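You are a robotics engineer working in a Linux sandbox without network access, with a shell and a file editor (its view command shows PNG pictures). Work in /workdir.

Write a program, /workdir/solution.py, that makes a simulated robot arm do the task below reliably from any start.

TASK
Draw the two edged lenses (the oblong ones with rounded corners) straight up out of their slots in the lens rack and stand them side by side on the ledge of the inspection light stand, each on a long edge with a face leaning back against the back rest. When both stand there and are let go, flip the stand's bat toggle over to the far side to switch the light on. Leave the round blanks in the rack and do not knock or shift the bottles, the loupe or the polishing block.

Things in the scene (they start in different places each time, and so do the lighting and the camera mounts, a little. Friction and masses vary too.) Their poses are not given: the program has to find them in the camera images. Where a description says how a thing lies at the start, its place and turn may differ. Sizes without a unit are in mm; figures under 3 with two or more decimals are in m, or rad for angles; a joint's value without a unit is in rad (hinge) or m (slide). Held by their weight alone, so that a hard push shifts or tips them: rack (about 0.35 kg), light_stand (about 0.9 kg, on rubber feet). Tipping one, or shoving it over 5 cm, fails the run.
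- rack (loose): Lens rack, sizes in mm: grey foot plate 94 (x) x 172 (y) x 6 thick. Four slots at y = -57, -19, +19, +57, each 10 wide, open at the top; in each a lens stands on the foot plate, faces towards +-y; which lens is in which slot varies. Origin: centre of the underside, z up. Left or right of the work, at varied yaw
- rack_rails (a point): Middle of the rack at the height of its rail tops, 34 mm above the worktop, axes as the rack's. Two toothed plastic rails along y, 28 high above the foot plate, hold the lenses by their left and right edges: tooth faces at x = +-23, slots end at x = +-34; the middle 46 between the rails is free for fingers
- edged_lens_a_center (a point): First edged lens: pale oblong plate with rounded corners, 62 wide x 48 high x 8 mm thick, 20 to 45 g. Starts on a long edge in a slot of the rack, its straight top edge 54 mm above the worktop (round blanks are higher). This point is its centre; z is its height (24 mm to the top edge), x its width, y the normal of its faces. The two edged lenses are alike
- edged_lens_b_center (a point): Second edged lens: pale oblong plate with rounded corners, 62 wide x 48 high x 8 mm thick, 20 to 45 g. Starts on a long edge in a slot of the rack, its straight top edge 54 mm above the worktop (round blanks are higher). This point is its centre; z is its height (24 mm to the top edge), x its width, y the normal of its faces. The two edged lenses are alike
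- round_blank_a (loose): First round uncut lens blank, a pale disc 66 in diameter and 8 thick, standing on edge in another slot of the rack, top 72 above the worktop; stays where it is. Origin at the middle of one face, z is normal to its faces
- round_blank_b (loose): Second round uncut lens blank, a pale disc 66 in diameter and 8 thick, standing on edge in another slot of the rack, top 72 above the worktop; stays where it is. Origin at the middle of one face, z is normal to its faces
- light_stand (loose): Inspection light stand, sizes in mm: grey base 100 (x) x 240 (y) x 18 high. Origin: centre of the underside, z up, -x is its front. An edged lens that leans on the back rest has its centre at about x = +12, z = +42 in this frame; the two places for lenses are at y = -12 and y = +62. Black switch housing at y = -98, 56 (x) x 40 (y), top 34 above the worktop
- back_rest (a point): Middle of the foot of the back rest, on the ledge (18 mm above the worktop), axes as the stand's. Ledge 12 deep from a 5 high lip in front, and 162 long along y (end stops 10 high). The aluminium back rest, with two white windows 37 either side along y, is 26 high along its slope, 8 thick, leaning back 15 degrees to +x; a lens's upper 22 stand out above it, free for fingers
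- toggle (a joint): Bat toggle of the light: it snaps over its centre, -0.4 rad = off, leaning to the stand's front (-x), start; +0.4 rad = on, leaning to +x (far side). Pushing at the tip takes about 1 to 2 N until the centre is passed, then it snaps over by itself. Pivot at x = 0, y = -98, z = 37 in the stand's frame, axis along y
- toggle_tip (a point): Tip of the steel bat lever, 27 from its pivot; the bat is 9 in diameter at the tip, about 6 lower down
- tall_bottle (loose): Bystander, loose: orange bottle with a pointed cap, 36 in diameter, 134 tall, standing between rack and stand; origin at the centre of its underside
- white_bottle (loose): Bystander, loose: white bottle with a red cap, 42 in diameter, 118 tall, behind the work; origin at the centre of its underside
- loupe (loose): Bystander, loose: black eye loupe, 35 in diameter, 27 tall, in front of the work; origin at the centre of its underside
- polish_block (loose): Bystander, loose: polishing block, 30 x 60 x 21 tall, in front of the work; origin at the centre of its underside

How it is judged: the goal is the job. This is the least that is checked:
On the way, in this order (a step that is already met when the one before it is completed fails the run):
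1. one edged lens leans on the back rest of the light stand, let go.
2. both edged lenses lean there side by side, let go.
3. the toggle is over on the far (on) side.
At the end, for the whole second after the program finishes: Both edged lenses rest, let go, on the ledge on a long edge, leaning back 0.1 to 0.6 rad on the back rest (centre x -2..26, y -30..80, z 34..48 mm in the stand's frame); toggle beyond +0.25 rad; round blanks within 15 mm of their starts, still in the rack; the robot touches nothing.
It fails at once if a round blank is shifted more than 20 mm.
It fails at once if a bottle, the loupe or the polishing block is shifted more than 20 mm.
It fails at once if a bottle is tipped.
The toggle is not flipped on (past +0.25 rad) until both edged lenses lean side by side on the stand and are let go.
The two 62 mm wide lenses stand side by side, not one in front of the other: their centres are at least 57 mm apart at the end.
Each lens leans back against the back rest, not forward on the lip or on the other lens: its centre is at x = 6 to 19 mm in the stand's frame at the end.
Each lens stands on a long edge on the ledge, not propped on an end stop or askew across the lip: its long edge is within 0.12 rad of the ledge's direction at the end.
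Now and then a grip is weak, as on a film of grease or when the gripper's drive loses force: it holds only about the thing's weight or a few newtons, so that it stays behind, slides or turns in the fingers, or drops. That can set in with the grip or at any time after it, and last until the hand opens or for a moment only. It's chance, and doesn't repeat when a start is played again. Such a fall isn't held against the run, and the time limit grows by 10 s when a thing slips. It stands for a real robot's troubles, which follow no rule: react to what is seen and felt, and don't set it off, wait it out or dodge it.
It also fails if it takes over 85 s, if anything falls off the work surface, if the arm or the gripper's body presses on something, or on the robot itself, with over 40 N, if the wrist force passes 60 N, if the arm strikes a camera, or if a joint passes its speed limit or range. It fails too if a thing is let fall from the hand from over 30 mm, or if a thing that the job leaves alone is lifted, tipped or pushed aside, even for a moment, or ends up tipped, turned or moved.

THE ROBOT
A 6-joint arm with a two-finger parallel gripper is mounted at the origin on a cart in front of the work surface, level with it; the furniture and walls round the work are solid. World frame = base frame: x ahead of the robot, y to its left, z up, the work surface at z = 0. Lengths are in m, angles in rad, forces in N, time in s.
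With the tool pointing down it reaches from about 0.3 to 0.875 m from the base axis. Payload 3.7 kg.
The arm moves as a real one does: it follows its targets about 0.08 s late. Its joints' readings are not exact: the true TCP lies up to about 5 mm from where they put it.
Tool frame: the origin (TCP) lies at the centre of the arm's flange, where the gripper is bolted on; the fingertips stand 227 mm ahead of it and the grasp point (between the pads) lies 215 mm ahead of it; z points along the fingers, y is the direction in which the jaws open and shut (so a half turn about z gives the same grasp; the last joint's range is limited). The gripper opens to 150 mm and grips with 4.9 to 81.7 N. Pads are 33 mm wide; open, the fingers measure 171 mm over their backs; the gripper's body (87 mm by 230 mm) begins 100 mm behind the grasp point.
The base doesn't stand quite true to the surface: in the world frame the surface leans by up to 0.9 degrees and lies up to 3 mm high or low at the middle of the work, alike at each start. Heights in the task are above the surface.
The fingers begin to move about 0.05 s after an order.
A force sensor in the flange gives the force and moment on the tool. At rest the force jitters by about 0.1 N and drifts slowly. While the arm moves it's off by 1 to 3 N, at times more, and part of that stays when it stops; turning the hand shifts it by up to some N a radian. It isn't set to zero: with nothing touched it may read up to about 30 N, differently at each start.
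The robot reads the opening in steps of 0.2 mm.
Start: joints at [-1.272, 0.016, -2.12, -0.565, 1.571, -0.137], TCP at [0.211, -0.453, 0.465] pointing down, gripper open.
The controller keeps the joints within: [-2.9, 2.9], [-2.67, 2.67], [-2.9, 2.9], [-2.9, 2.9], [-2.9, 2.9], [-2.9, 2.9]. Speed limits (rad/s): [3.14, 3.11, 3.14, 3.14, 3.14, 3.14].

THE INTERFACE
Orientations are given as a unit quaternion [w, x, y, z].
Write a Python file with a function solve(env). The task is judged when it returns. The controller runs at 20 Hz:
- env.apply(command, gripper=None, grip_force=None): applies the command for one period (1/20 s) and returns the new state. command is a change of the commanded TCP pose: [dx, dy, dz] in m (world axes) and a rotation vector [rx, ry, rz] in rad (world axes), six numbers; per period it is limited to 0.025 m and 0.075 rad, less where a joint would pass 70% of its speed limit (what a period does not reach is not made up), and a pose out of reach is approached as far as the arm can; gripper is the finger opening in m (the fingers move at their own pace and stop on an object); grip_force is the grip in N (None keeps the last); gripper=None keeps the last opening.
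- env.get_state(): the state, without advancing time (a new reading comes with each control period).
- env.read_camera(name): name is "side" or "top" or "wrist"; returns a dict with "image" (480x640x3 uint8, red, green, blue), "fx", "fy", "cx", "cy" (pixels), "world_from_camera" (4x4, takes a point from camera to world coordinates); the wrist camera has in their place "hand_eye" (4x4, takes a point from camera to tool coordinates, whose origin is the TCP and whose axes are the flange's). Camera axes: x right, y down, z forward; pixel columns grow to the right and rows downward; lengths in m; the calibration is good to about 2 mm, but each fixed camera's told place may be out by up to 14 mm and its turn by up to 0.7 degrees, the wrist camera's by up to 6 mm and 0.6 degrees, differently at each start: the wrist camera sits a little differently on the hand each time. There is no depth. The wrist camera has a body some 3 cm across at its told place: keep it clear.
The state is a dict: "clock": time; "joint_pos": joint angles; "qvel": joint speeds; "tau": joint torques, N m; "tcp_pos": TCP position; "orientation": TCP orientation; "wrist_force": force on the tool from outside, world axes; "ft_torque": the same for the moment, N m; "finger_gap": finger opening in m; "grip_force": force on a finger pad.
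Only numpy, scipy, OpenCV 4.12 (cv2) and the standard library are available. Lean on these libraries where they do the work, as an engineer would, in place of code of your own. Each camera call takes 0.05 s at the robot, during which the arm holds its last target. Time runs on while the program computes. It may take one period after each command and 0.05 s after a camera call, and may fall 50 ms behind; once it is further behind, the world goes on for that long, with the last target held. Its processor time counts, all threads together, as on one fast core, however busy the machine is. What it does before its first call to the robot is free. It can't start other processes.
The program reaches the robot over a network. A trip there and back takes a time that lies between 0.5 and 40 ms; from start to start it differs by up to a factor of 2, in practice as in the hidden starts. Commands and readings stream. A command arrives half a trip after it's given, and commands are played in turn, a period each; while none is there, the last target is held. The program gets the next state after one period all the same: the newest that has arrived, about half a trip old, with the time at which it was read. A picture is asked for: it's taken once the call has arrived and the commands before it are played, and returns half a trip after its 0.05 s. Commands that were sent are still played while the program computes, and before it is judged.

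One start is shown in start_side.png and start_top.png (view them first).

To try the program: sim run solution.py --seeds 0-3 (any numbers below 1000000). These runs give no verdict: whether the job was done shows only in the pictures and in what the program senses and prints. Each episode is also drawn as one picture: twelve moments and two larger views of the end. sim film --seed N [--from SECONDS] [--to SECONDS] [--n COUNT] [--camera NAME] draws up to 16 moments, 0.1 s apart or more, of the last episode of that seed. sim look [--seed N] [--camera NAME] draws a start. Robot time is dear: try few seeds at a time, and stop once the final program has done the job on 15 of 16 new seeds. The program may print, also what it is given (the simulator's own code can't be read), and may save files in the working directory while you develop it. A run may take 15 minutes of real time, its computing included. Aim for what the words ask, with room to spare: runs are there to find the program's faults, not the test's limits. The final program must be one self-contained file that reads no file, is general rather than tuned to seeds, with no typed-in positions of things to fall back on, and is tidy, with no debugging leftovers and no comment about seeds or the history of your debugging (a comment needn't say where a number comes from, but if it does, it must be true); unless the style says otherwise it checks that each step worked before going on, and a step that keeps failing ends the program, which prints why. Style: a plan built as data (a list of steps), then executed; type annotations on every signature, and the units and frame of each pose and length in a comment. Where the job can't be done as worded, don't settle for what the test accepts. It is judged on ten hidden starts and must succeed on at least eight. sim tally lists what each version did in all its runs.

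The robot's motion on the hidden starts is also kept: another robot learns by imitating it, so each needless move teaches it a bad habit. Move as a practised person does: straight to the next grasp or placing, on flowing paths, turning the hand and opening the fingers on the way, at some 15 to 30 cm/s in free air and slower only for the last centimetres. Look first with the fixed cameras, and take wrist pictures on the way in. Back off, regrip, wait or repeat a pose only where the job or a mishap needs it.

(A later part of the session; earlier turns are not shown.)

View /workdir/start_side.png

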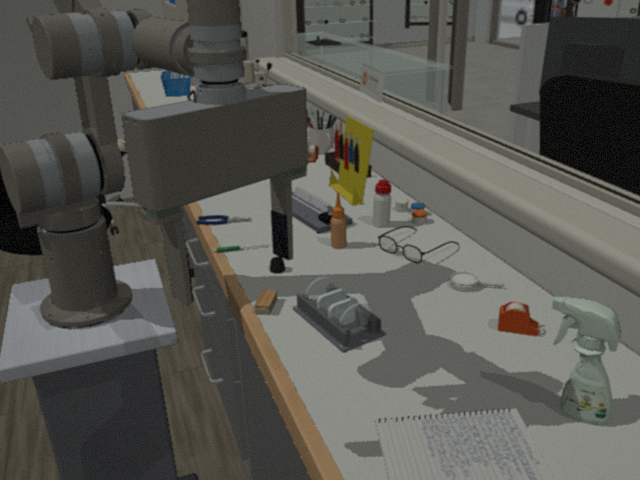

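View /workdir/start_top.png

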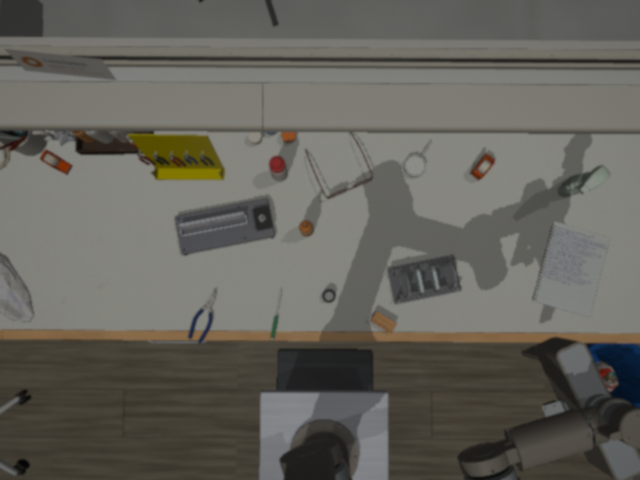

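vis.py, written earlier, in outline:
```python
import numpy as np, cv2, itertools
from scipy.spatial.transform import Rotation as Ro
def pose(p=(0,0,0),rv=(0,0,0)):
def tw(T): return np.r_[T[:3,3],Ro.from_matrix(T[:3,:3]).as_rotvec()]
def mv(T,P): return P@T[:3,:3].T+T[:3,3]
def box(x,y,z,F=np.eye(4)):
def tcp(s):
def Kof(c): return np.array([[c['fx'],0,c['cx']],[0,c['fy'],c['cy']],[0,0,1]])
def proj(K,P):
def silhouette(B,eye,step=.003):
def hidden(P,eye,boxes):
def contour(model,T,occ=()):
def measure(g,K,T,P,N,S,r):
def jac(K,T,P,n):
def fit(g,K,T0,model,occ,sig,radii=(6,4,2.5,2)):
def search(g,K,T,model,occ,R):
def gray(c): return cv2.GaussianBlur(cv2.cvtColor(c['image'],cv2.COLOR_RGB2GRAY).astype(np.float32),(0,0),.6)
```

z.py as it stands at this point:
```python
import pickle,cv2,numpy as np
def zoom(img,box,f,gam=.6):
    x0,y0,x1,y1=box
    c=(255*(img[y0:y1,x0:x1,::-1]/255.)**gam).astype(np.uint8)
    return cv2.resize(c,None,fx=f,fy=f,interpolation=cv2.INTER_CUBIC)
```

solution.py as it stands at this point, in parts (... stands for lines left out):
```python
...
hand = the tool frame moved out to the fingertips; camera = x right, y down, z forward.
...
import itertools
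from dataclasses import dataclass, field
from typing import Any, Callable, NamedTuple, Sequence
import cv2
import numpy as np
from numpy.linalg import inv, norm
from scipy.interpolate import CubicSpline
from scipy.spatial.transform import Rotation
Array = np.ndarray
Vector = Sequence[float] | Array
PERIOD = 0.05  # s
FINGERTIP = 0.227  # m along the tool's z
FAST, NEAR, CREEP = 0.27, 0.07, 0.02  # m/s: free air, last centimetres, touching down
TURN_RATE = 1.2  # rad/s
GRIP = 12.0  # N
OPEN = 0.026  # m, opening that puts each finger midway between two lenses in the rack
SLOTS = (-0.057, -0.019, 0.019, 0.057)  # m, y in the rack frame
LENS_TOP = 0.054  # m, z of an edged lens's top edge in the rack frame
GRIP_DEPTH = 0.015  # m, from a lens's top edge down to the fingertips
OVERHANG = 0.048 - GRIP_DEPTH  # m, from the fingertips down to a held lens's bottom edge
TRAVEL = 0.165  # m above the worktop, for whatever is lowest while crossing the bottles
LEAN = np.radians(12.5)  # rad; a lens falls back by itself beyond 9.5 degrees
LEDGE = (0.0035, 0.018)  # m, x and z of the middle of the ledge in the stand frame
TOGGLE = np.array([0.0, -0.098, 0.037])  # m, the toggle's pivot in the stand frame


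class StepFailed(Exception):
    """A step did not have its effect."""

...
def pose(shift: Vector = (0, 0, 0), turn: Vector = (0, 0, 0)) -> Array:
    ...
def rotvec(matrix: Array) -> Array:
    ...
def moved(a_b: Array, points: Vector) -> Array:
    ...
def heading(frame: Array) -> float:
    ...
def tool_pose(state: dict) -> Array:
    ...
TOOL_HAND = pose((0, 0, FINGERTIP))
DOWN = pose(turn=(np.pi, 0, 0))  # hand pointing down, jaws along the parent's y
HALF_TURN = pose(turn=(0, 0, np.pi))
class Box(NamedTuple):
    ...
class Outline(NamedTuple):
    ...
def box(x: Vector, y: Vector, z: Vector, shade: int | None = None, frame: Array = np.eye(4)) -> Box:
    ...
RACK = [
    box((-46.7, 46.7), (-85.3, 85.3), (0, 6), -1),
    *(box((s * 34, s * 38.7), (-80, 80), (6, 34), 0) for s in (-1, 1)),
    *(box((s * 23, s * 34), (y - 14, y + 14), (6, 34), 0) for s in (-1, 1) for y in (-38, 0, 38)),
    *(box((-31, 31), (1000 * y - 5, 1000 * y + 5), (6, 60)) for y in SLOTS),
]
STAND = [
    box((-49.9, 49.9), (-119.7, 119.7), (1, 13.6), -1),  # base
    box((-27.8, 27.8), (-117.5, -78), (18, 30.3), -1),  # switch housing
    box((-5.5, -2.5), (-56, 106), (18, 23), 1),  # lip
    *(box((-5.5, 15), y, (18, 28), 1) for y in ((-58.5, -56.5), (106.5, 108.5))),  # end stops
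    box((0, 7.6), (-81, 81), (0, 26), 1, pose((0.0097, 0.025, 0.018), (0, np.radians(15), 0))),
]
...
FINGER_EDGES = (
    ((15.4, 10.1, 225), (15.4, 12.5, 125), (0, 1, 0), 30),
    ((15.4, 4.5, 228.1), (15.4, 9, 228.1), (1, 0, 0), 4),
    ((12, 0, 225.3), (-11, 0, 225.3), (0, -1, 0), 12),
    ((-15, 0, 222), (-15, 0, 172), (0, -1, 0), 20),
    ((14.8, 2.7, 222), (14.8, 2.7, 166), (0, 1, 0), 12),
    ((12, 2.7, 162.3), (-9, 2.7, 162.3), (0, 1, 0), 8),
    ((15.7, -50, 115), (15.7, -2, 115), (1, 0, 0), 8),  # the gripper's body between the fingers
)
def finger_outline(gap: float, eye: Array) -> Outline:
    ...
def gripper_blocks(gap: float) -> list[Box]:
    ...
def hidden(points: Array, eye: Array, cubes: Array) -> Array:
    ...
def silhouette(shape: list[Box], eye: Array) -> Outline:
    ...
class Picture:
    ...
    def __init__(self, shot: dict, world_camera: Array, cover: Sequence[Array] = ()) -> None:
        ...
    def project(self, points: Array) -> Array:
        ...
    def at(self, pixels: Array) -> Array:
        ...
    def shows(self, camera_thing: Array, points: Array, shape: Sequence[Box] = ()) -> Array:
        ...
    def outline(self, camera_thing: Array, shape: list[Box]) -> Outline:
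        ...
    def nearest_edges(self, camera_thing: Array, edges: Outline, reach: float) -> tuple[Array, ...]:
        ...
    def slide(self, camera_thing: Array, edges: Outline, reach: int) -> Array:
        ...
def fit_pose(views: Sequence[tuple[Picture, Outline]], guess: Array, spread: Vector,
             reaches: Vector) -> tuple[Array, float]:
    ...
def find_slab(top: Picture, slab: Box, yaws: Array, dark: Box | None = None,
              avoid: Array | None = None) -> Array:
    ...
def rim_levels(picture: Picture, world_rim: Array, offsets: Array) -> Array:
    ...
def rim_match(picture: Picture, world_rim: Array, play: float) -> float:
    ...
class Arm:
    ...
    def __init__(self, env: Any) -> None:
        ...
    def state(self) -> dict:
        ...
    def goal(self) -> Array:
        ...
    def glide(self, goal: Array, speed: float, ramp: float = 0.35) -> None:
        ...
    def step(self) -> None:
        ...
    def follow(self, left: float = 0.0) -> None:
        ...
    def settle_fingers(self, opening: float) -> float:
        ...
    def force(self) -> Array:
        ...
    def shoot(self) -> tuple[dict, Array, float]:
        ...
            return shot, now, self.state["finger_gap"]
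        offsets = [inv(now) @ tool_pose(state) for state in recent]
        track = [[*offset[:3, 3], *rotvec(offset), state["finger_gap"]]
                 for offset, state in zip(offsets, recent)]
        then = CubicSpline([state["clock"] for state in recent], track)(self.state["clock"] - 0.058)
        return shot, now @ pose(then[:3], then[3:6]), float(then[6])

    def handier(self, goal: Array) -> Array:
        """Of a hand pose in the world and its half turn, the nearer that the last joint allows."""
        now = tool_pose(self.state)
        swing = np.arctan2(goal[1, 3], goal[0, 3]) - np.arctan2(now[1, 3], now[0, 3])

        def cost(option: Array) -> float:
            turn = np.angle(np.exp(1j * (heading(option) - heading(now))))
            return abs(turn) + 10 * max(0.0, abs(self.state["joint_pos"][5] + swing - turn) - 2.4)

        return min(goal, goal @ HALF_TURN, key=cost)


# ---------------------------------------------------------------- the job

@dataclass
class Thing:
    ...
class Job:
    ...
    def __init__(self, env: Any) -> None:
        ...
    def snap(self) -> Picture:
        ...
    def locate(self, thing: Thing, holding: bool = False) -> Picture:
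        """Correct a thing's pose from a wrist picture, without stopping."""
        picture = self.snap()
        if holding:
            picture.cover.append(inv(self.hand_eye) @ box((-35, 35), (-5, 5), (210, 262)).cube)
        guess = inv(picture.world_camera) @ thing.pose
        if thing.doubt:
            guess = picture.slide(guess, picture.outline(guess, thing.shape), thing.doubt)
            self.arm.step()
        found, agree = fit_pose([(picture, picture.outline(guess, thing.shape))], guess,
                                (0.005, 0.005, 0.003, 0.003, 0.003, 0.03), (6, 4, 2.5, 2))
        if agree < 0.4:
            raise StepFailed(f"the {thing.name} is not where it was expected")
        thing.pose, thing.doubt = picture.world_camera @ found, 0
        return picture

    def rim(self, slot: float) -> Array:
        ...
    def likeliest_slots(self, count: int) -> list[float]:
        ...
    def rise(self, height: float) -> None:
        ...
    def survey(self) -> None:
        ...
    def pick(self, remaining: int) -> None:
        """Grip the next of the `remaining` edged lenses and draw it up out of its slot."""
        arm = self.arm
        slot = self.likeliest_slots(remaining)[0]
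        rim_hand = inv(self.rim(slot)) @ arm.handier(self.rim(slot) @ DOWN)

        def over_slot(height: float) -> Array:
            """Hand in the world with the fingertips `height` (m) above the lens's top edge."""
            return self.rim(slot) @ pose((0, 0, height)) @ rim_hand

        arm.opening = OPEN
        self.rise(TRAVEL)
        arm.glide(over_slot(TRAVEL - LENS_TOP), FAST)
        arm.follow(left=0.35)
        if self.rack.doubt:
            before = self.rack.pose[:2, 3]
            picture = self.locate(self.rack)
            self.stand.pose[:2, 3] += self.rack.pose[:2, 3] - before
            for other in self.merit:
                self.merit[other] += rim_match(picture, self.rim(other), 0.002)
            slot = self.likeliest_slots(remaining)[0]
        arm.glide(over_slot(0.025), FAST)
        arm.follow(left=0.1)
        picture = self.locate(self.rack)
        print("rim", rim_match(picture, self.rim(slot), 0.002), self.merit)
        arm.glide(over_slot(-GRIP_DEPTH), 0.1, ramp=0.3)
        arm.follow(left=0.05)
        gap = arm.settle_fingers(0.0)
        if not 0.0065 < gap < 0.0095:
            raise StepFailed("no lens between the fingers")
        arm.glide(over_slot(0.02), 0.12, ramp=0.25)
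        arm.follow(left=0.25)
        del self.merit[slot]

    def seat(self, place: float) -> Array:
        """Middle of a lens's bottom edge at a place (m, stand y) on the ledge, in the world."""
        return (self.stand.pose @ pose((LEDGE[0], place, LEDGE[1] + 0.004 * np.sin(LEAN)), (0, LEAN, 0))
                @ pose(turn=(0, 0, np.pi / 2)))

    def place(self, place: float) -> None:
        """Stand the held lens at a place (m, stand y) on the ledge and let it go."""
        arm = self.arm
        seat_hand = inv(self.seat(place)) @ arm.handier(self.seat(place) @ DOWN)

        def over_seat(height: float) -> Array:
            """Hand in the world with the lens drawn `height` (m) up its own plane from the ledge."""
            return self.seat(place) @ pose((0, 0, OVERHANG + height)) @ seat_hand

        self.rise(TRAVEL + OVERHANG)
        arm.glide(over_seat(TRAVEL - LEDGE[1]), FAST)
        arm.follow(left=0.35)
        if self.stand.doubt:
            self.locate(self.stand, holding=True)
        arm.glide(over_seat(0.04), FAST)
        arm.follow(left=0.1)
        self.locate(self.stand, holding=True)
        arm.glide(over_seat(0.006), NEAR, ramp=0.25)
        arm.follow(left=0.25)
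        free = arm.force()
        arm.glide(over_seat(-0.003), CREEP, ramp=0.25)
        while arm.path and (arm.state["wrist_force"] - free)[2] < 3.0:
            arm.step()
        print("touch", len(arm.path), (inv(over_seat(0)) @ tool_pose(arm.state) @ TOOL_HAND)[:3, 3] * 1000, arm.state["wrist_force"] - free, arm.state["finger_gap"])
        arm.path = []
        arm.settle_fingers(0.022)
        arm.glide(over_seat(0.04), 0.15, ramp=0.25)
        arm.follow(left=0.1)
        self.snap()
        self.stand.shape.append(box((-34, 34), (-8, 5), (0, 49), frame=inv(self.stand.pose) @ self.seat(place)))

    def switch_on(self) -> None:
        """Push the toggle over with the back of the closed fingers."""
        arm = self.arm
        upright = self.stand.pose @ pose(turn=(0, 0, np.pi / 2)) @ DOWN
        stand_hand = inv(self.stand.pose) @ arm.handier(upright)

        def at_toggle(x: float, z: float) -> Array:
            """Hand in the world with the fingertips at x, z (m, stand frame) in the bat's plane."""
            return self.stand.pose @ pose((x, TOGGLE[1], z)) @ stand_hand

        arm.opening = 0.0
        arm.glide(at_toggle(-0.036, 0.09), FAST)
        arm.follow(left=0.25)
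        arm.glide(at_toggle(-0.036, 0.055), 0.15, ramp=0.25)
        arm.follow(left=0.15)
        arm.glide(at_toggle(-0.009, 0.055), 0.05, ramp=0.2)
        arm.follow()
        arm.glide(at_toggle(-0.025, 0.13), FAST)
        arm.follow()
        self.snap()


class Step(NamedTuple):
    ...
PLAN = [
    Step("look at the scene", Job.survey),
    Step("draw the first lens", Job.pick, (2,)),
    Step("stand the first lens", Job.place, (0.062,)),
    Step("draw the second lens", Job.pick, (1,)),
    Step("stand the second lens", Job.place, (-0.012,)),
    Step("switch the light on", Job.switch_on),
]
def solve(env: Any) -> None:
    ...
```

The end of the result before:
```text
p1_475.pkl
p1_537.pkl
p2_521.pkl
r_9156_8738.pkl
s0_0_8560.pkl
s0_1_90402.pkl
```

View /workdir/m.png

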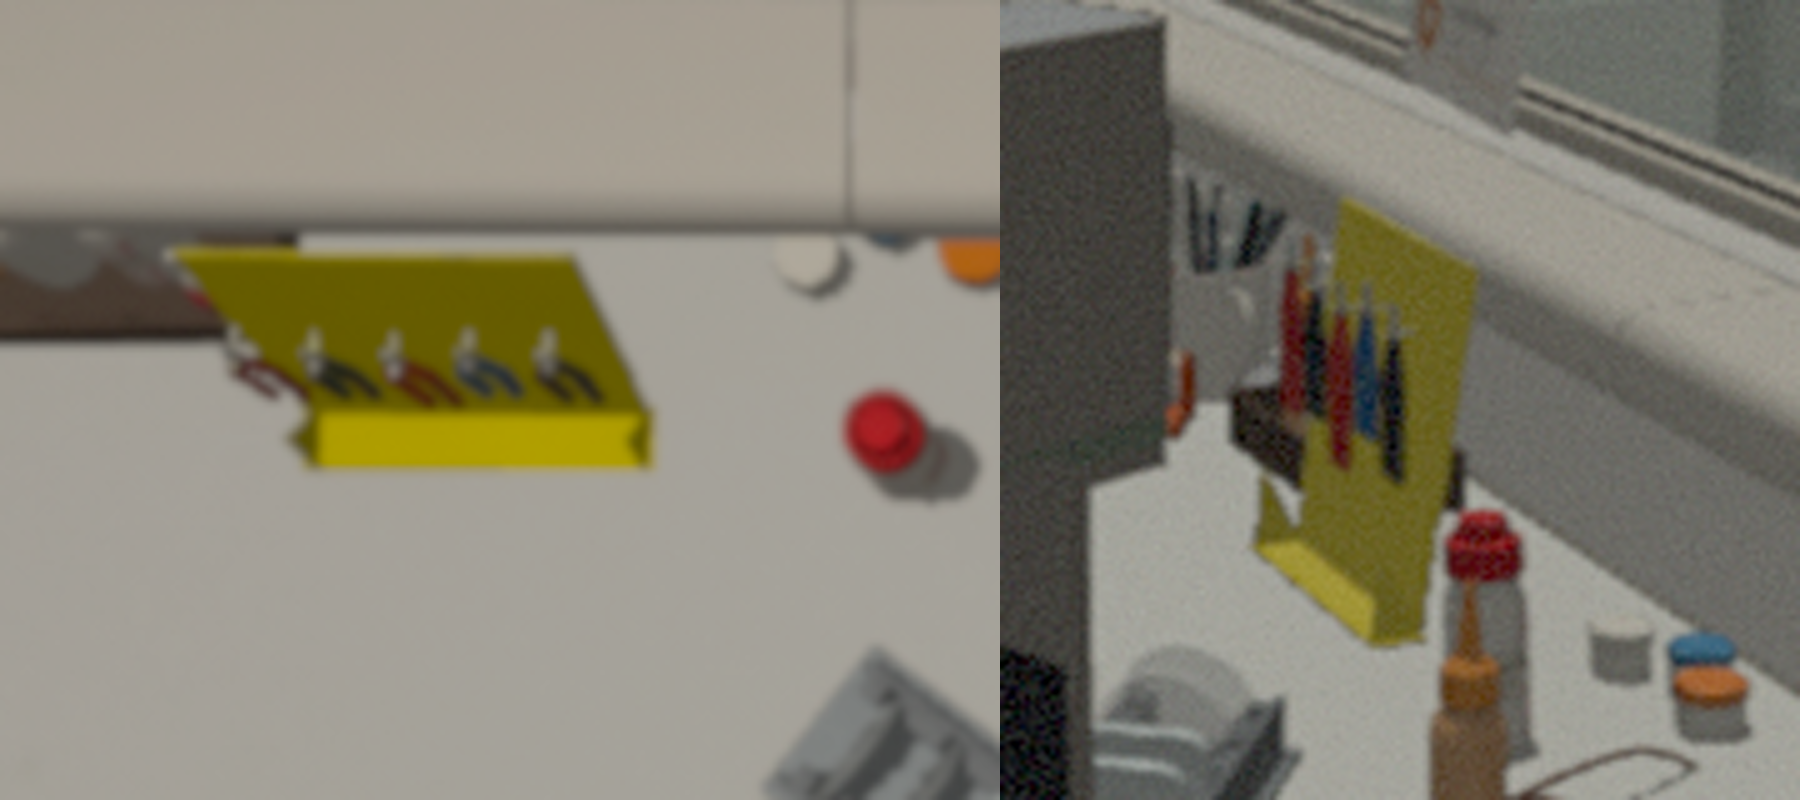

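```bash
cd /workdir; cat > t9.py <<'E'
import pickle,glob,numpy as np,cv2
from vis import *
np.set_printoptions(precision=3,suppress=True)
D=pickle.load(open(glob.glob('data/s0_1*')[0],'rb'))
P=[Kof(D[n])@inv(D[n]['world_from_camera'])[:3] for n in ('top','side')]
def tri(a,b):
    a=np.array(a)/5+[100,90]-.4;b=(np.array(b)-[1000,0])/5+[270,80]-.4
    X=cv2.triangulatePoints(P[0],P[1],a[:,None],b[:,None])[:,0];X=X/X[3]
    return X[:3],[np.round((p@X)[:2]/(p@X)[2]-u,1) for p,u in zip(P,(a,b))]
for n,a,b in (('top right',(575,258),(1479,272)),('top left',(168,250),(1343,197)),('foot front right',(652,467),(1372,645)),('foot back right',(648,412),(1423,640)),('foot front left',(312,467),(1255,547)),('plier tip',(548,328),(1396,305)),('plier end',(590,402),(1398,485)),('cap',(880,432),(1483,515)),('seam',(850,215),(1650,300))):
    print(n,*tri(a,b))
# counter nose: intersect the top camera's ray with heights, show side projection
C=D['top']['world_from_camera'];r=C[:3,:3]@inv(Kof(D['top']))@[270,136.5,1]
for z in (.15,.2,.25,.3):
    X=C[:3,3]+r*(z-C[2,3])/r[2];u=P[1]@np.r_[X,1];print(X,(u[:2]/u[2]-[270,80])*5+[1000,0])
E
python3 t9.py; for s in $(seq 100 139); do sim look --seed $s --camera top; done | tail -1
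```

```text
top right [0.746 0.262 0.198] [array([-1.4,  3.1]), array([ 2.3, -0.4])]
top left [0.748 0.443 0.202] [array([-1.5,  3.8]), array([ 2.5, -0.3])]
foot front right [0.687 0.264 0.001] [array([-1.4,  3.5]), array([ 2.8, -0.3])]
foot back right [ 0.717  0.267 -0.002] [array([-1.2,  3. ]), array([ 2.5, -0.3])]
foot front left [0.688 0.439 0.001] [array([-1.2,  3.2]), array([ 2.4, -0.2])]
plier tip [0.712 0.28  0.181] [array([-2.4,  5.8]), array([ 4.3, -0.6])]
plier end [0.706 0.278 0.084] [array([-1. ,  2.6]), array([ 2. , -0.2])]
cap [0.686 0.135 0.113] [array([-1. ,  2.3]), array([ 1.9, -0.3])]
seam [0.769 0.136 0.209] [array([ 0.1, -0.2]), array([-0.2,  0. ])]
[0.776 0.142 0.15 ] [1649.972  410.791]
[0.762 0.136 0.2  ] [1633.659  317.412]
[0.749 0.131 0.25 ] [1616.69   220.276]
[0.735 0.125 0.3  ] [1599.024  119.152]
picture: /workdir/pics/look_68.png
```

```bash
cd /workdir; cat > t10.py <<'E'
from solution import *
import pickle,glob,time
np.set_printoptions(precision=3,suppress=True)
cam=pickle.load(open(glob.glob('data/s0_0*')[0],'rb'))['top'];out=[];ims=[]
for f in [None,'start_top.png']+[f'pics/look_{i}.png' for i in list(range(5,17))+list(range(29,69))]:
    if f: cam['image']=cv2.imread(f)[...,::-1].copy()
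    top=Picture(cam,cam['world_from_camera'])
    s=find_slab(top, STAND[0], np.radians(range(-48, 49, 4)), dark=STAND[1]);r=find_slab(top, RACK[0], np.radians(range(-90, 90, 4)), avoid=s)
    hsv=cv2.cvtColor(cam['image'],cv2.COLOR_RGB2HSV);m=cv2.inRange(hsv,(22,170,30),(38,255,255));m[:,300:]=0;m[250:]=0
    n,lab,st,c=cv2.connectedComponentsWithStats(cv2.morphologyEx(m,cv2.MORPH_CLOSE,np.ones((5,5))));k=1+st[1:,4].argmax()
    v,u=np.nonzero(lab==k);C=cam['world_from_camera'];d=np.c_[u,v,u*0+1]@inv(top.matrix).T@C[:3,:3].T;P=C[:3,3]-d*C[2,3]/d[:,2:]
    i=np.argmin(P[:,0]+P[:,1]);off=np.array([.68,.264])-P[i,:2]
    mer=np.sort([2*rim_levels(top,r@pose((0,y,.054)),np.linspace(-.002,.002,5)).mean(1).max() for y in SLOTS])
    out.append([*(s[:2,3]+off),heading(s),*(r[:2,3]+off),heading(r),*P[i,:2],mer[2]-mer[1]])
    im=cam['image'][...,::-1].copy()
    for T,a,b in ((s,.05,.12),(r,.047,.086)):
        cv2.polylines(im,[top.project(moved(inv(C)@T,np.array([[a,b,0],[a,-b,0],[-a,-b,0],[-a,b,0]]))).round().astype(np.int32)],True,(0,255,0))
    ims.append(im[120:350,110:510])
out=np.array(out);print(out[np.argsort(out[:,0])]);print(out[0]);np.save('data/layouts.npy',out)
cv2.imwrite('m.png',np.vstack([np.hstack(ims[14+i*5:19+i*5]) for i in range(8)]))
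E
python3 t10.py
```

View /workdir/m.png

```text
[[ 0.373 -0.187 -0.377  0.472  0.086 -0.503  0.746  0.331  0.762]
 [ 0.393 -0.203 -0.006  0.563  0.25   0.198  0.66   0.291  0.653]
 [ 0.4   -0.211  0.232  0.509  0.223  0.483  0.672  0.255  0.621]
 [ 0.404 -0.281  0.258  0.541  0.3    0.132  0.68   0.25   0.445]
 [ 0.408 -0.262 -0.177  0.526  0.244  0.293  0.729  0.29   0.393]
 [ 0.432 -0.088 -0.14   0.587  0.134 -0.335  0.672  0.242  0.799]
 [ 0.437 -0.251 -0.103  0.478  0.148  0.238  0.652  0.286  0.871]
 [ 0.438 -0.264  0.378  0.573  0.253  0.014  0.644  0.253  0.937]
 [ 0.443 -0.265 -0.347  0.543  0.103 -1.082  0.644  0.26   0.916]
 [ 0.445 -0.212  0.185  0.591  0.134 -0.487  0.633  0.248  0.747]
 [ 0.446 -0.232  0.302  0.467  0.227 -0.35   0.662  0.288  0.433]
 [ 0.449 -0.289 -0.277  0.517  0.192 -0.448  0.672  0.265  0.559]
 [ 0.458 -0.25   0.396  0.477  0.298  0.18   0.649  0.258  0.53 ]
 [ 0.46  -0.215 -0.076  0.527  0.172 -0.272  0.669  0.255  0.703]
 [ 0.467 -0.158 -0.346  0.494  0.118 -0.779  0.662  0.265  0.923]
 [ 0.478 -0.221 -0.195  0.476  0.249 -0.459  0.639  0.248  0.692]
 [ 0.478 -0.243  0.352  0.551  0.13   0.457  0.67   0.288  0.979]
 [ 0.487 -0.209 -0.29   0.459  0.125  0.467  0.649  0.276  0.765]
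 [ 0.49  -0.173  0.296  0.557  0.145  0.304  0.649  0.266  1.088]
 [ 0.491 -0.156  0.018  0.509  0.208 -0.324  0.68   0.247  0.779]
 [ 0.492 -0.222 -0.112  0.537  0.125  0.445  0.67   0.286  0.597]
 [ 0.493  0.252  0.279  0.539 -0.144  0.12   0.67   0.278  1.362]
 [ 0.494 -0.18  -0.125  0.572  0.081 -0.246  0.667  0.265  0.621]
 [ 0.5   -0.337 -0.263  0.511  0.129 -0.692  0.649  0.255  0.773]
 [ 0.502  0.141 -0.02   0.497 -0.132  0.207  0.669  0.258  1.267]
 [ 0.506  0.351  0.265  0.514 -0.091 -0.23   0.675  0.296  1.019]
 [ 0.509  0.317 -0.355  0.514 -0.107 -0.369  0.67   0.263  0.818]
 [ 0.509  0.116 -0.155  0.447 -0.212 -0.044  0.657  0.268  1.112]
 [ 0.511  0.306  0.109  0.461 -0.331  0.346  0.647  0.276  1.425]
 [ 0.513 -0.258 -0.254  0.52   0.318 -0.275  0.637  0.281  0.292]
 [ 0.514  0.17   0.117  0.42  -0.226  0.366  0.644  0.25   1.277]
 [ 0.517  0.289 -0.278  0.582 -0.224  0.071  0.667  0.258  1.376]
 [ 0.519  0.157  0.302  0.512 -0.258  0.219  0.678  0.275  0.998]
 [ 0.519 -0.208 -0.312  0.486  0.081  0.16   0.682  0.263  0.458]
 [ 0.522  0.22  -0.092  0.563 -0.16   0.577  0.654  0.255  0.967]
 [ 0.524 -0.236  0.043  0.582  0.254  0.045  0.664  0.255  0.416]
 [ 0.528  0.329 -0.366  0.579 -0.231  0.148  0.654  0.265  0.992]
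 [ 0.529 -0.125  0.064  0.539  0.248 -0.326  0.662  0.25   0.57 ]
 [ 0.53  -0.276  0.272  0.532  0.124 -0.086  0.672  0.247  0.85 ]
 [ 0.532  0.198 -0.282  0.429 -0.247 -0.235  0.652  0.283  1.174]
 [ 0.535  0.175 -0.033  0.4   -0.172  0.003  0.649  0.26   1.604]
 [ 0.537  0.11  -0.402  0.466 -0.227 -0.335  0.677  0.263  1.092]
 [ 0.544  0.089  0.01   0.476 -0.279 -0.344  0.675  0.288  0.929]
 [ 0.547 -0.229 -0.336  0.627  0.126 -0.736  0.668  0.291  0.578]
 [ 0.553  0.267 -0.149  0.517 -0.133  0.47   0.654  0.268  0.897]
 [ 0.554  0.257  0.179  0.412 -0.241  0.18   0.67   0.268  0.991]
 [ 0.557  0.161 -0.214  0.489 -0.179 -0.663  0.68   0.268  0.842]
 [ 0.558 -0.189 -0.095  0.504  0.186  0.171  0.652  0.276  0.524]
 [ 0.568  0.209  0.306  0.422 -0.099 -0.286  0.654  0.268  1.227]
 [ 0.579  0.321  0.118  0.535 -0.055  0.071  0.654  0.263  0.773]
 [ 0.581  0.32  -0.072  0.43  -0.131  0.681  0.678  0.281  1.1  ]
 [ 0.588 -0.199  0.28   0.592  0.095 -0.72   0.662  0.288  0.938]
 [ 0.594  0.176  0.352  0.392 -0.219 -0.899  0.68   0.258  1.097]
 [ 0.595  0.273  0.303  0.503 -0.043  0.451  0.669  0.242  0.91 ]]
[ 0.581  0.32  -0.072  0.43  -0.131  0.681  0.678  0.281  1.1  ]
```

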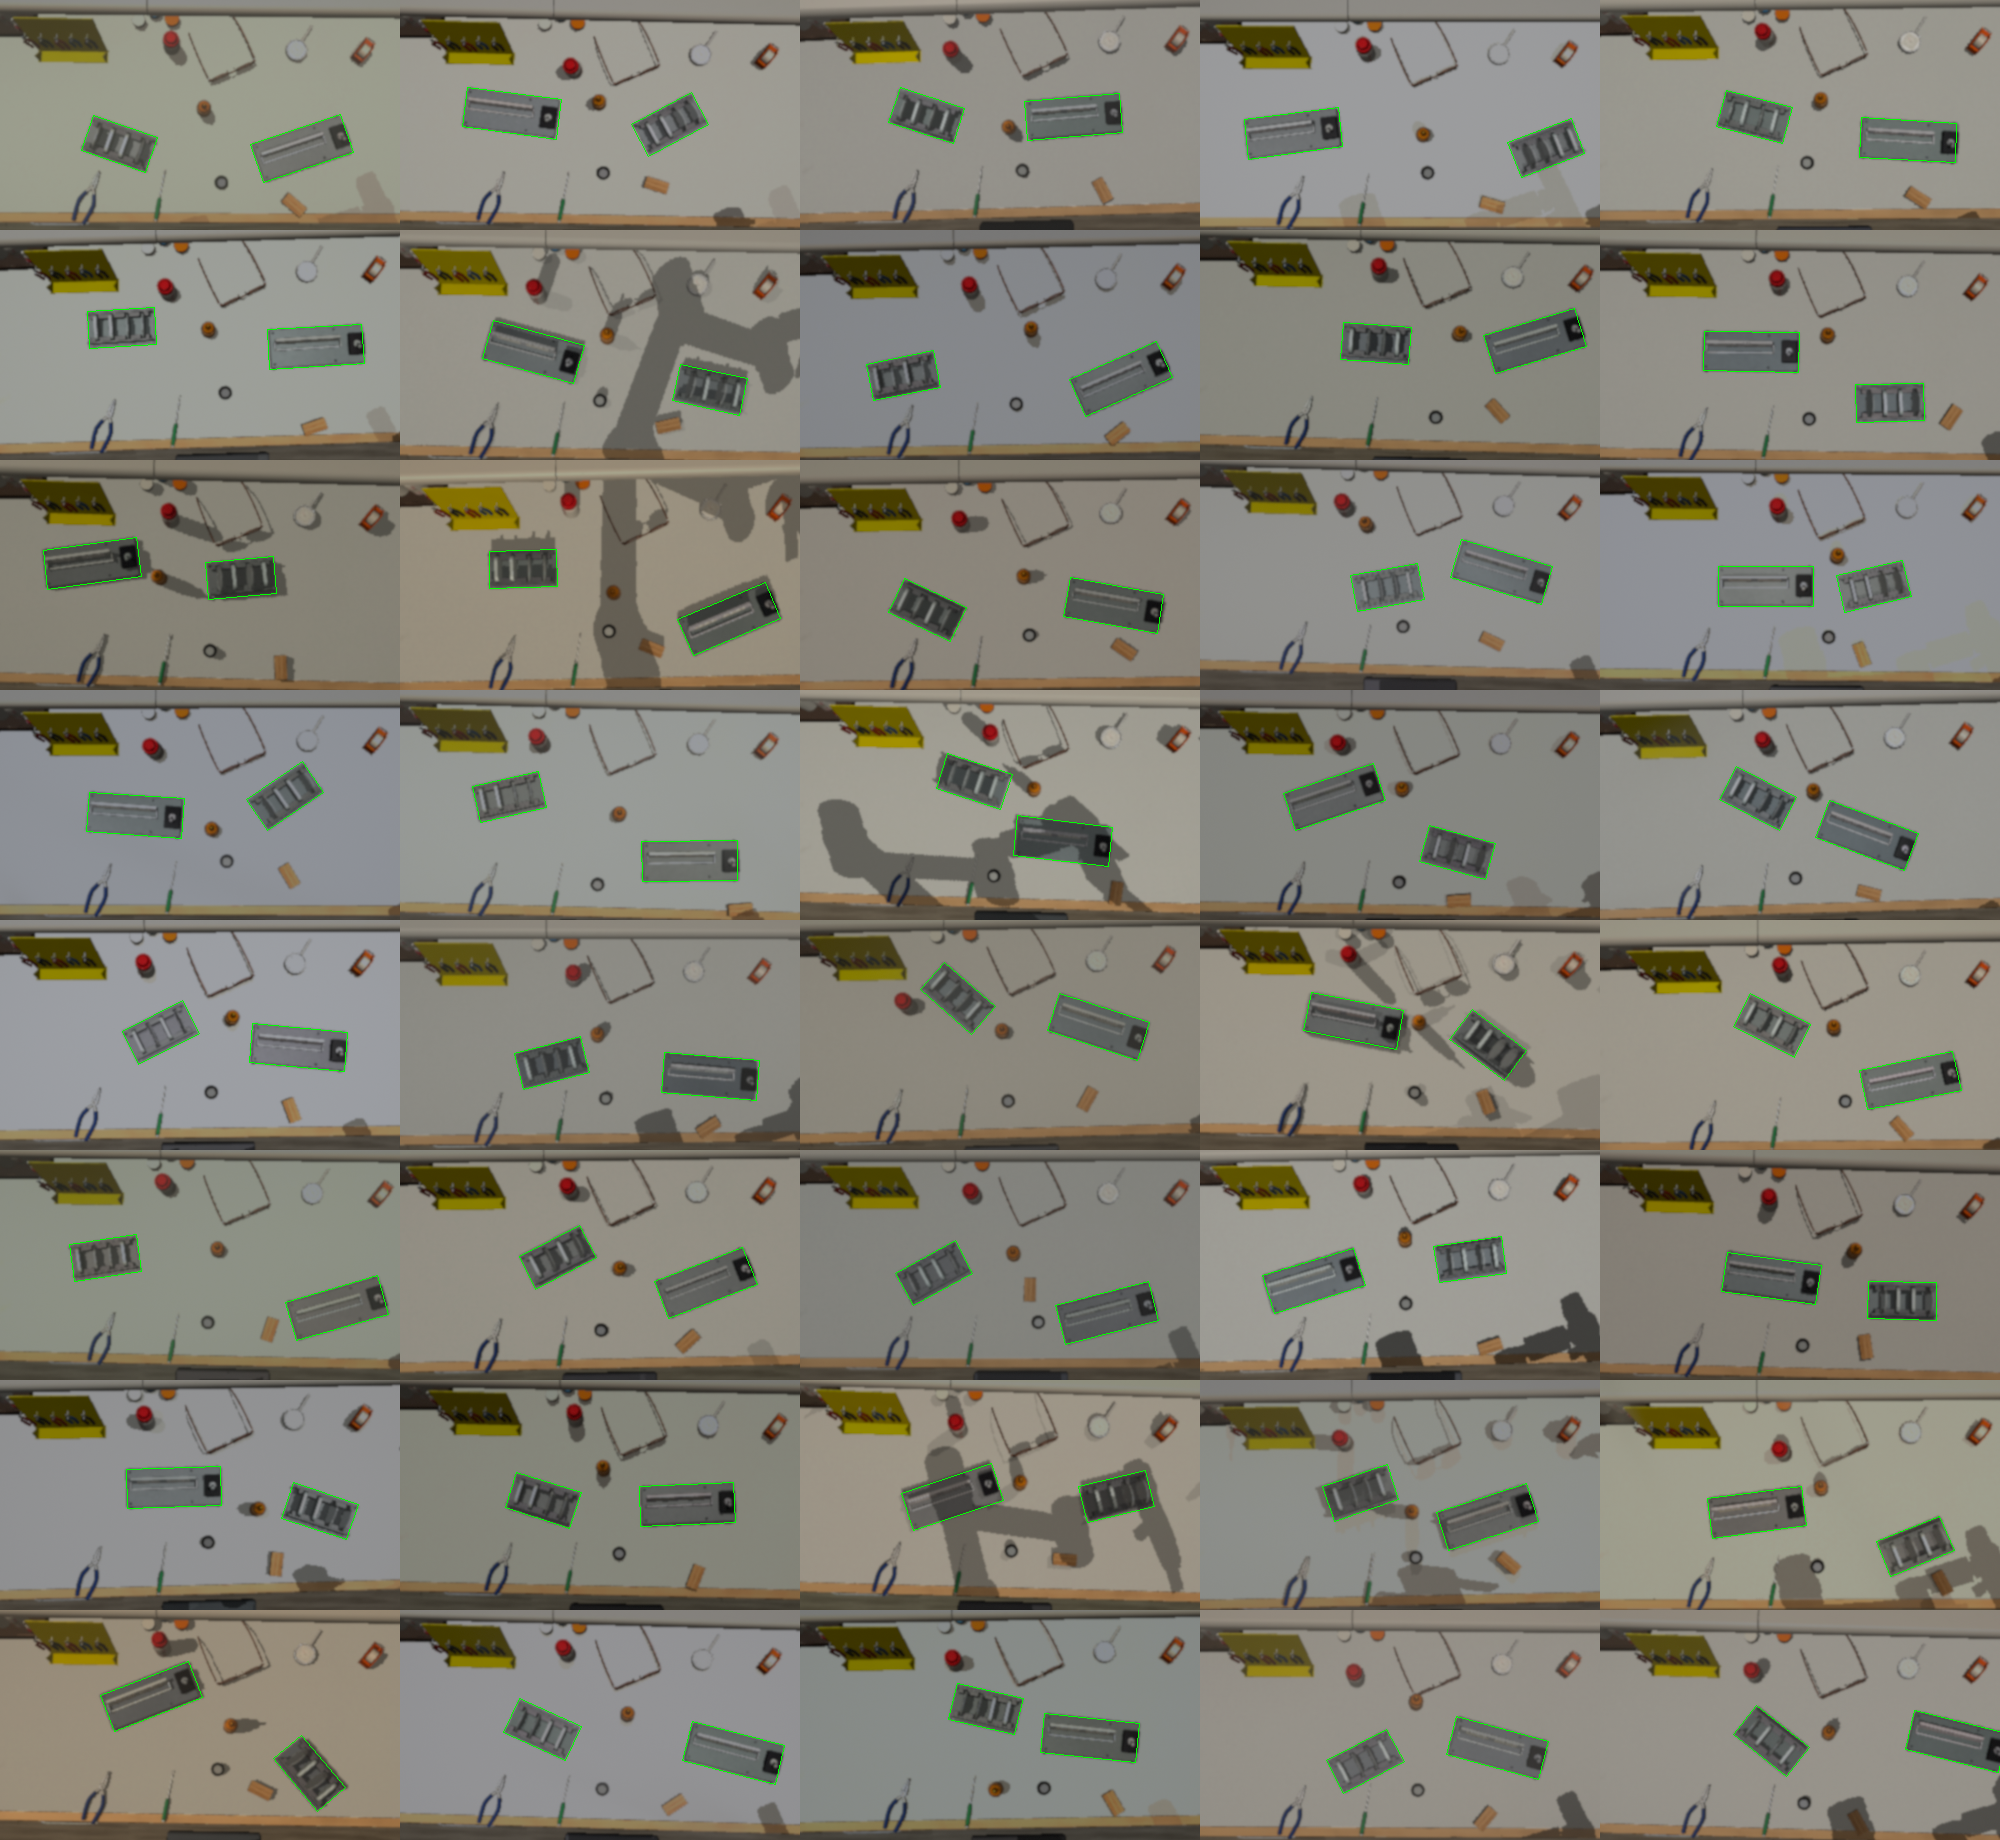

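```bash
cd /workdir; cat > t11.py <<'E'
from solution import *
from z import zoom
import pickle,glob
np.set_printoptions(precision=3,suppress=True)
D=pickle.load(open(glob.glob('data/s0_1*')[0],'rb'));T=tool_pose(D['state']);out=[]
for n,bx in (('side',(60,40,360,340)),('top',(440,280,640,480))):
    p=Picture(D[n],D[n]['world_from_camera']);f=900//(bx[2]-bx[0]);im=zoom(p.colour,bx,f)
    for b,col in ((box((-71,16),(-115,115),(20,115)),(0,255,0)),(box((-15,15),(75,86),(115,227)),(0,0,255)),(box((-15,15),(-75,-86),(115,227)),(0,0,255))):
        c=np.array(list(itertools.product((-1,1),repeat=3)));u=(p.project(moved(inv(p.world_camera)@T@b.cube,c))-bx[:2])*f
        for i in range(8):
            for j in range(i):
                if (c[i]!=c[j]).sum()==1: cv2.line(im,u[i].astype(int),u[j].astype(int),col,1)
    out.append(cv2.resize(im,(900,900)))
cv2.imwrite('m.png',np.hstack(out))
E
python3 t11.py; sim film --seed 1 --from 7.3 --to 7.7 --n 4 --camera side
```

View /workdir/m.png

```text
picture: /workdir/pics/part_0_1.png
```

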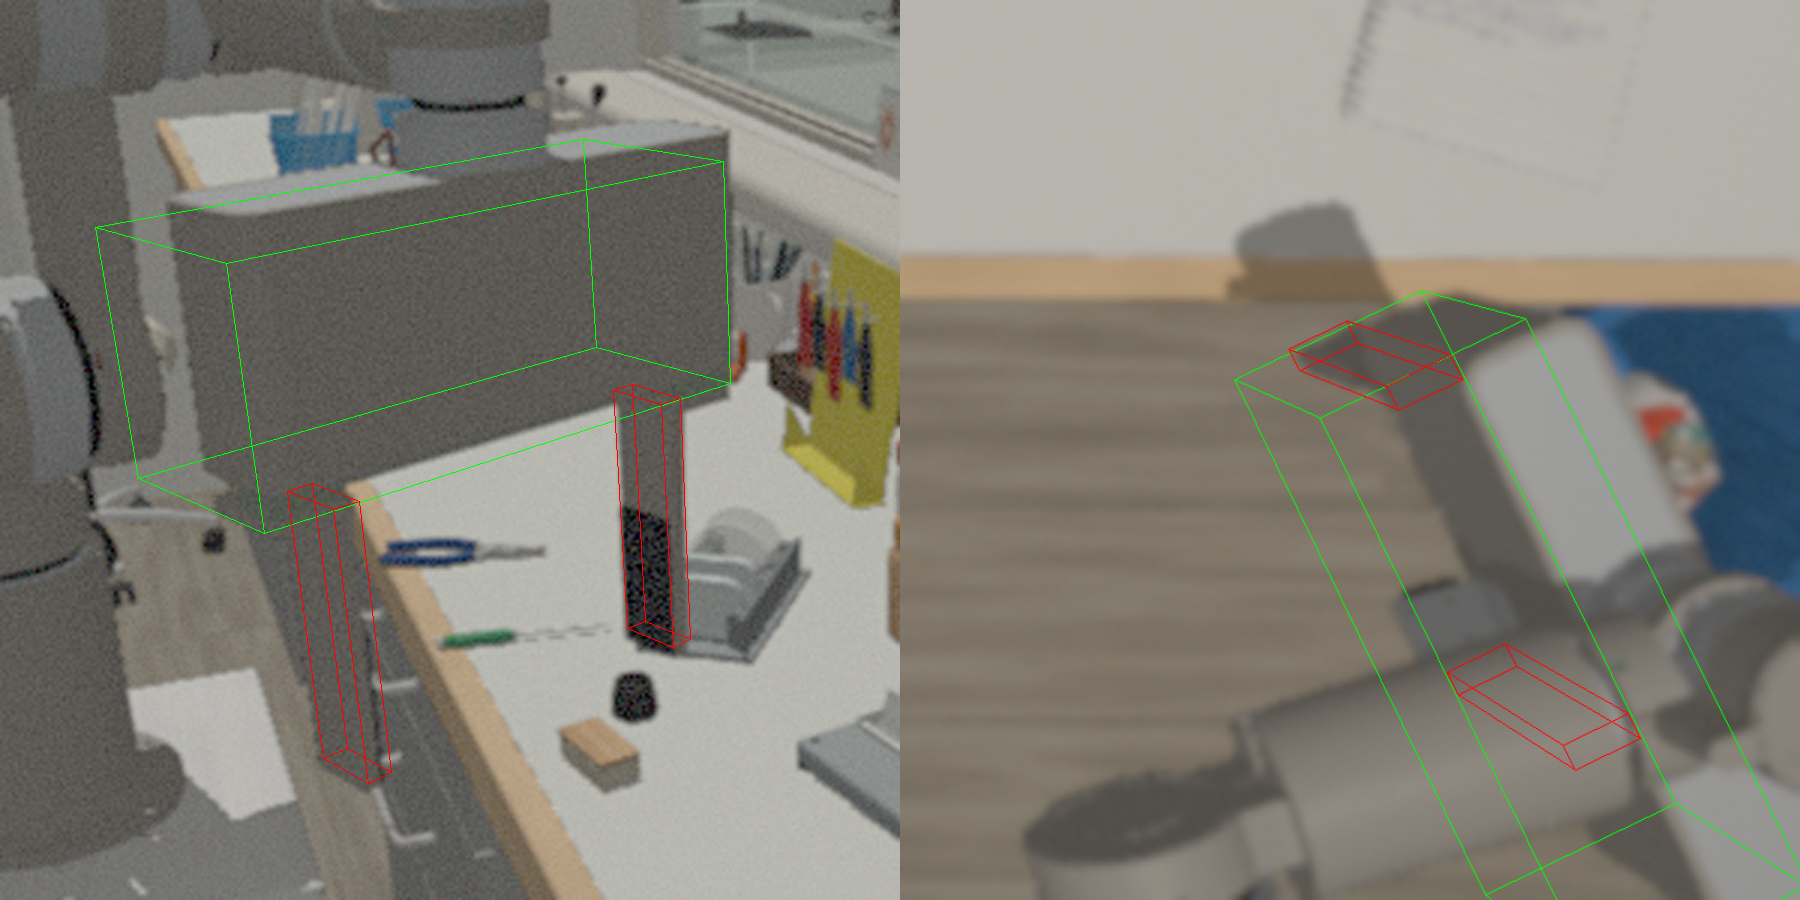

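```bash
cd /workdir; (cat solution.py; cat <<'E'
def solve(env):
    j=Job(env);j.survey();a=j.arm;a.opening=0.02
    H=lambda x,y,z,yaw=-np.pi/2: pose((x,y,z),(0,0,yaw))@DOWN
    def feel(goal,name):
        for i in range(4): a.step()
        f=a.force();a.glide(goal,.015,.2)
        while a.path and norm(a.state['wrist_force']-f)<4: a.step()
        print(name,len(a.path),np.round((tool_pose(a.state)@TOOL_HAND)[:3,3],4),np.round(a.state['wrist_force']-f,1),np.round(a.state['ft_torque'],2));a.path=[]
    a.glide(H(.56,-.27,.2),FAST);a.follow(.3);a.glide(H(.6,-.27,.05),FAST);a.follow()
    feel(H(.69,-.27,.05),'counter')
    a.glide(H(.56,-.27,.2),FAST);a.follow(.3);a.glide(H(.55,.33,.2),FAST);a.follow(.3);j.locate(j.stand);print(j.stand.pose[:3,3],heading(j.stand.pose))
    a.glide(H(.55,.36,.056),FAST);a.follow()
    feel(H(.65,.36,.056),'display')
    a.glide(H(.55,.36,.1),FAST);a.follow()
E
) > probe3.py; sim run probe3.py --seeds 1
```

```text
seed 1: ran (16.99 s, 0.14 s of it while the program computed)
  peaks (forces smoothed over 0.04 s; joint_speed as a share of its limit): {'wrist_N': 32.09, 'joint_speed': 0.27}
  printed:
    counter 64 [ 0.6419 -0.2706  0.0507] [-16.3   1.8   4.8] [0.23 1.01 0.35]
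    [0.58339348 0.3195875  0.00419216] -0.06807918427896391
    display 40 [0.6194 0.3596 0.0566] [-24.5  -3.8   9.1] [-0.34  1.85 -0.2 ]
seed 1 drawn, picture: /workdir/pics/film_8_1.png
1 run
```

```bash
cd /workdir; python3 - <<'E'
s=open('solution.py').read()
def rep(a,b):
    global s
    assert s.count(a)==1,a
    s=s.replace(a,b)
rep("LEAN = np.radians(12.5)  # rad; a lens falls back by itself beyond 9.5 degrees\n","SLANT = np.radians(8)  # rad, of the hand towards the robot: keeps its body off what stands behind\n")
rep('''    def handier(self, goal: Array) -> Array:
        """Of a hand pose in the world and its half turn, the nearer that the last joint allows."""
        now = tool_pose(self.state)
        swing = np.arctan2(goal[1, 3], goal[0, 3]) - np.arctan2(now[1, 3], now[0, 3])

        def cost(option: Array) -> float:
            turn = np.angle(np.exp(1j * (heading(option) - heading(now))))
            return abs(turn) + 10 * max(0.0, abs(self.state["joint_pos"][5] + swing - turn) - 2.4)

        return min(goal, goal @ HALF_TURN, key=cost)
''','''    def handiest(self, world_frame: Array, options: Sequence[Array]) -> Array:
        """Of some hand poses in a frame, the one with the least turn that the last joint allows."""
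        now = tool_pose(self.state)

        def cost(option: Array) -> float:
            goal = world_frame @ option @ inv(TOOL_HAND)
            swing = np.arctan2(goal[1, 3], goal[0, 3]) - np.arctan2(now[1, 3], now[0, 3])
            turn = np.angle(np.exp(1j * (heading(goal) - heading(now))))
            return abs(turn) + 10 * max(0.0, abs(self.state["joint_pos"][5] + swing - turn) - 2.4)

        return min(options, key=cost)

    def slanted(self, world_frame: Array, turn: Vector) -> Array:
        """Hand at a frame's origin, jaws along its y, tilted from straight down by `turn` (rad)."""
        down = pose(turn=turn) @ DOWN
        return self.handiest(world_frame, (down, down @ HALF_TURN))
''')
rep("rim_hand = inv(self.rim(slot)) @ arm.handier(self.rim(slot) @ DOWN)","rim_hand = arm.slanted(self.rim(slot), (0, -SLANT, 0))")
rep("        del self.merit[slot]\n","        del self.merit[slot]\n        self.lens_hand = pose((0, 0, OVERHANG)) @ rim_hand\n")
rep('''        return (self.stand.pose @ pose((LEDGE[0], place, LEDGE[1] + 0.004 * np.sin(LEAN)), (0, LEAN, 0))
                @ pose(turn=(0, 0, np.pi / 2)))''','''        return self.stand.pose @ pose((LEDGE[0], place, LEDGE[1]), (0, 0, np.pi / 2))''')
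rep("seat_hand = inv(self.seat(place)) @ arm.handier(self.seat(place) @ DOWN)","seat_hand = arm.handiest(self.seat(place), (self.lens_hand, HALF_TURN @ self.lens_hand))")
rep("pose((0, 0, OVERHANG + height)) @ seat_hand","pose((0, 0, height)) @ seat_hand")
rep('''        arm.settle_fingers(0.022)
        arm.glide(over_seat(0.04), 0.15, ramp=0.25)
''','''        arm.opening = 0.02
        while arm.state["finger_gap"] < 0.0095:
            arm.step()
        tipped = self.seat(place) @ pose((0, -0.0155, OVERHANG + 0.001)) @ arm.slanted(self.seat(place), (-SLANT, 0, 0))
        arm.glide(tipped, 0.05, ramp=0.25)
        arm.follow()
        arm.glide(pose((0, 0, 0.045)) @ tipped, 0.2, ramp=0.25)
''')
rep("box((-34, 34), (-8, 5), (0, 49),","box((-34, 34), (-21, 5), (0, 49),")
rep('''        upright = self.stand.pose @ pose(turn=(0, 0, np.pi / 2)) @ DOWN
        stand_hand = inv(self.stand.pose) @ arm.handier(upright)
''','''        across = pose(turn=(0, 0, np.pi / 2))
        stand_hand = across @ arm.slanted(self.stand.pose @ across, (-SLANT, 0, 0))
''')
rep("inv(self.hand_eye) @ box((-35, 35), (-5, 5), (210, 262)).cube)","inv(self.hand_eye) @ TOOL_HAND @ inv(self.lens_hand) @ box((-35, 35), (-5, 5), (-2, 50)).cube)")
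open('solution.py','w').write(s)
E
cat solution.py wrap.py > dev.py; sim run dev.py --seeds 1,9
```

```text
seed 1: ran (22.72 s, 0.14 s of it while the program computed)
  peaks (forces smoothed over 0.04 s; joint_speed as a share of its limit): {'wrist_N': 14.98, 'joint_speed': 0.47}
  printed:
      2.07 rack d=[ -2.3 -16.4  -3.6] r=[ 1. -2.  4.] agree=0.84
      2.80 rack d=[-0.3 -0.6 -0.9] r=[ 0. -4.  1.] agree=0.84
    rim 0.9136065244674683 {-0.057: np.float32(10.959534), -0.019: np.float32(8.8488865), 0.019: np.float32(10.948506), 0.057: np.float32(8.774949)}
      6.63 light stand d=[-2.8 -2.3  3.8] r=[-0. -1.  4.] agree=0.78
      7.37 light stand d=[ 0.9 -0.9 -0.8] r=[ 2. -4.  2.] agree=0.86
    touch 1 [ 0.31365695 -0.59591272  0.51361038] [-2.24379523 -0.95473886  7.89100082] 0.007965
      12.62 rack d=[0.  0.1 1.7] r=[ 0. -2. -2.] agree=0.81
    rim 0.8611702919006348 {-0.057: np.float32(10.959534), -0.019: np.float32(8.8488865), 0.057: np.float32(8.774949)}
      16.90 light stand d=[-0.3  0.6 -0.2] r=[ 1. -1.  1.] agree=0.87
    touch 3 [ 0.43415923 -0.40244761 -0.81548132] [-2.80273536 -0.66766652 10.33374193] 0.007965
    saved 9181_52251 stand [0.585 0.319] -0.07 rack [ 0.436 -0.129] 0.68 q6max 2.14
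seed 9: ran (21.62 s, 0.17 s of it while the program computed)
  peaks (forces smoothed over 0.04 s; joint_speed as a share of its limit): {'wrist_N': 13.46, 'joint_speed': 0.41}
  printed:
      2.54 rack d=[-14.5   6.6  -2.1] r=[-0. -1. 19.] agree=0.66
      3.27 rack d=[-1.  -1.1  1.5] r=[-1. -0. -4.] agree=0.89
    rim 0.9999819993972778 {-0.057: np.float32(10.918835), -0.019: np.float32(8.403601), 0.019: np.float32(8.295852), 0.057: np.float32(10.924984)}
      6.39 light stand d=[-5.2 -3.   2.6] r=[ 0. -4. -6.] agree=0.77
      7.12 light stand d=[1.4 0.1 0.8] r=[ 0. -1.  6.] agree=0.91
    touch 2 [ 0.34627097  1.07298626 -0.64352272] [-2.11130256 -0.82904535  9.66934837] 0.007965
      11.82 rack d=[-0.3 -0.7  2.2] r=[ 2.  2. -0.] agree=0.92
    rim 0.9999657869338989 {-0.057: np.float32(10.918835), -0.019: np.float32(8.403601), 0.019: np.float32(8.295852)}
      15.65 light stand d=[-0.2 -0.  -0.6] r=[ 2. -1.  1.] agree=0.91
    touch 0 [0.03838087 0.29721991 1.59813761] [ 0.771029   -0.54086813  1.26708427] 0.007965
    saved 2249_42463 stand [0.599 0.273] 0.34 rack [ 0.517 -0.055] 0.49 q6max 1.76
seed 1 drawn, picture: /workdir/pics/film_10_1.png
seed 9 drawn, picture: /workdir/pics/film_10_9.png
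2 run
```

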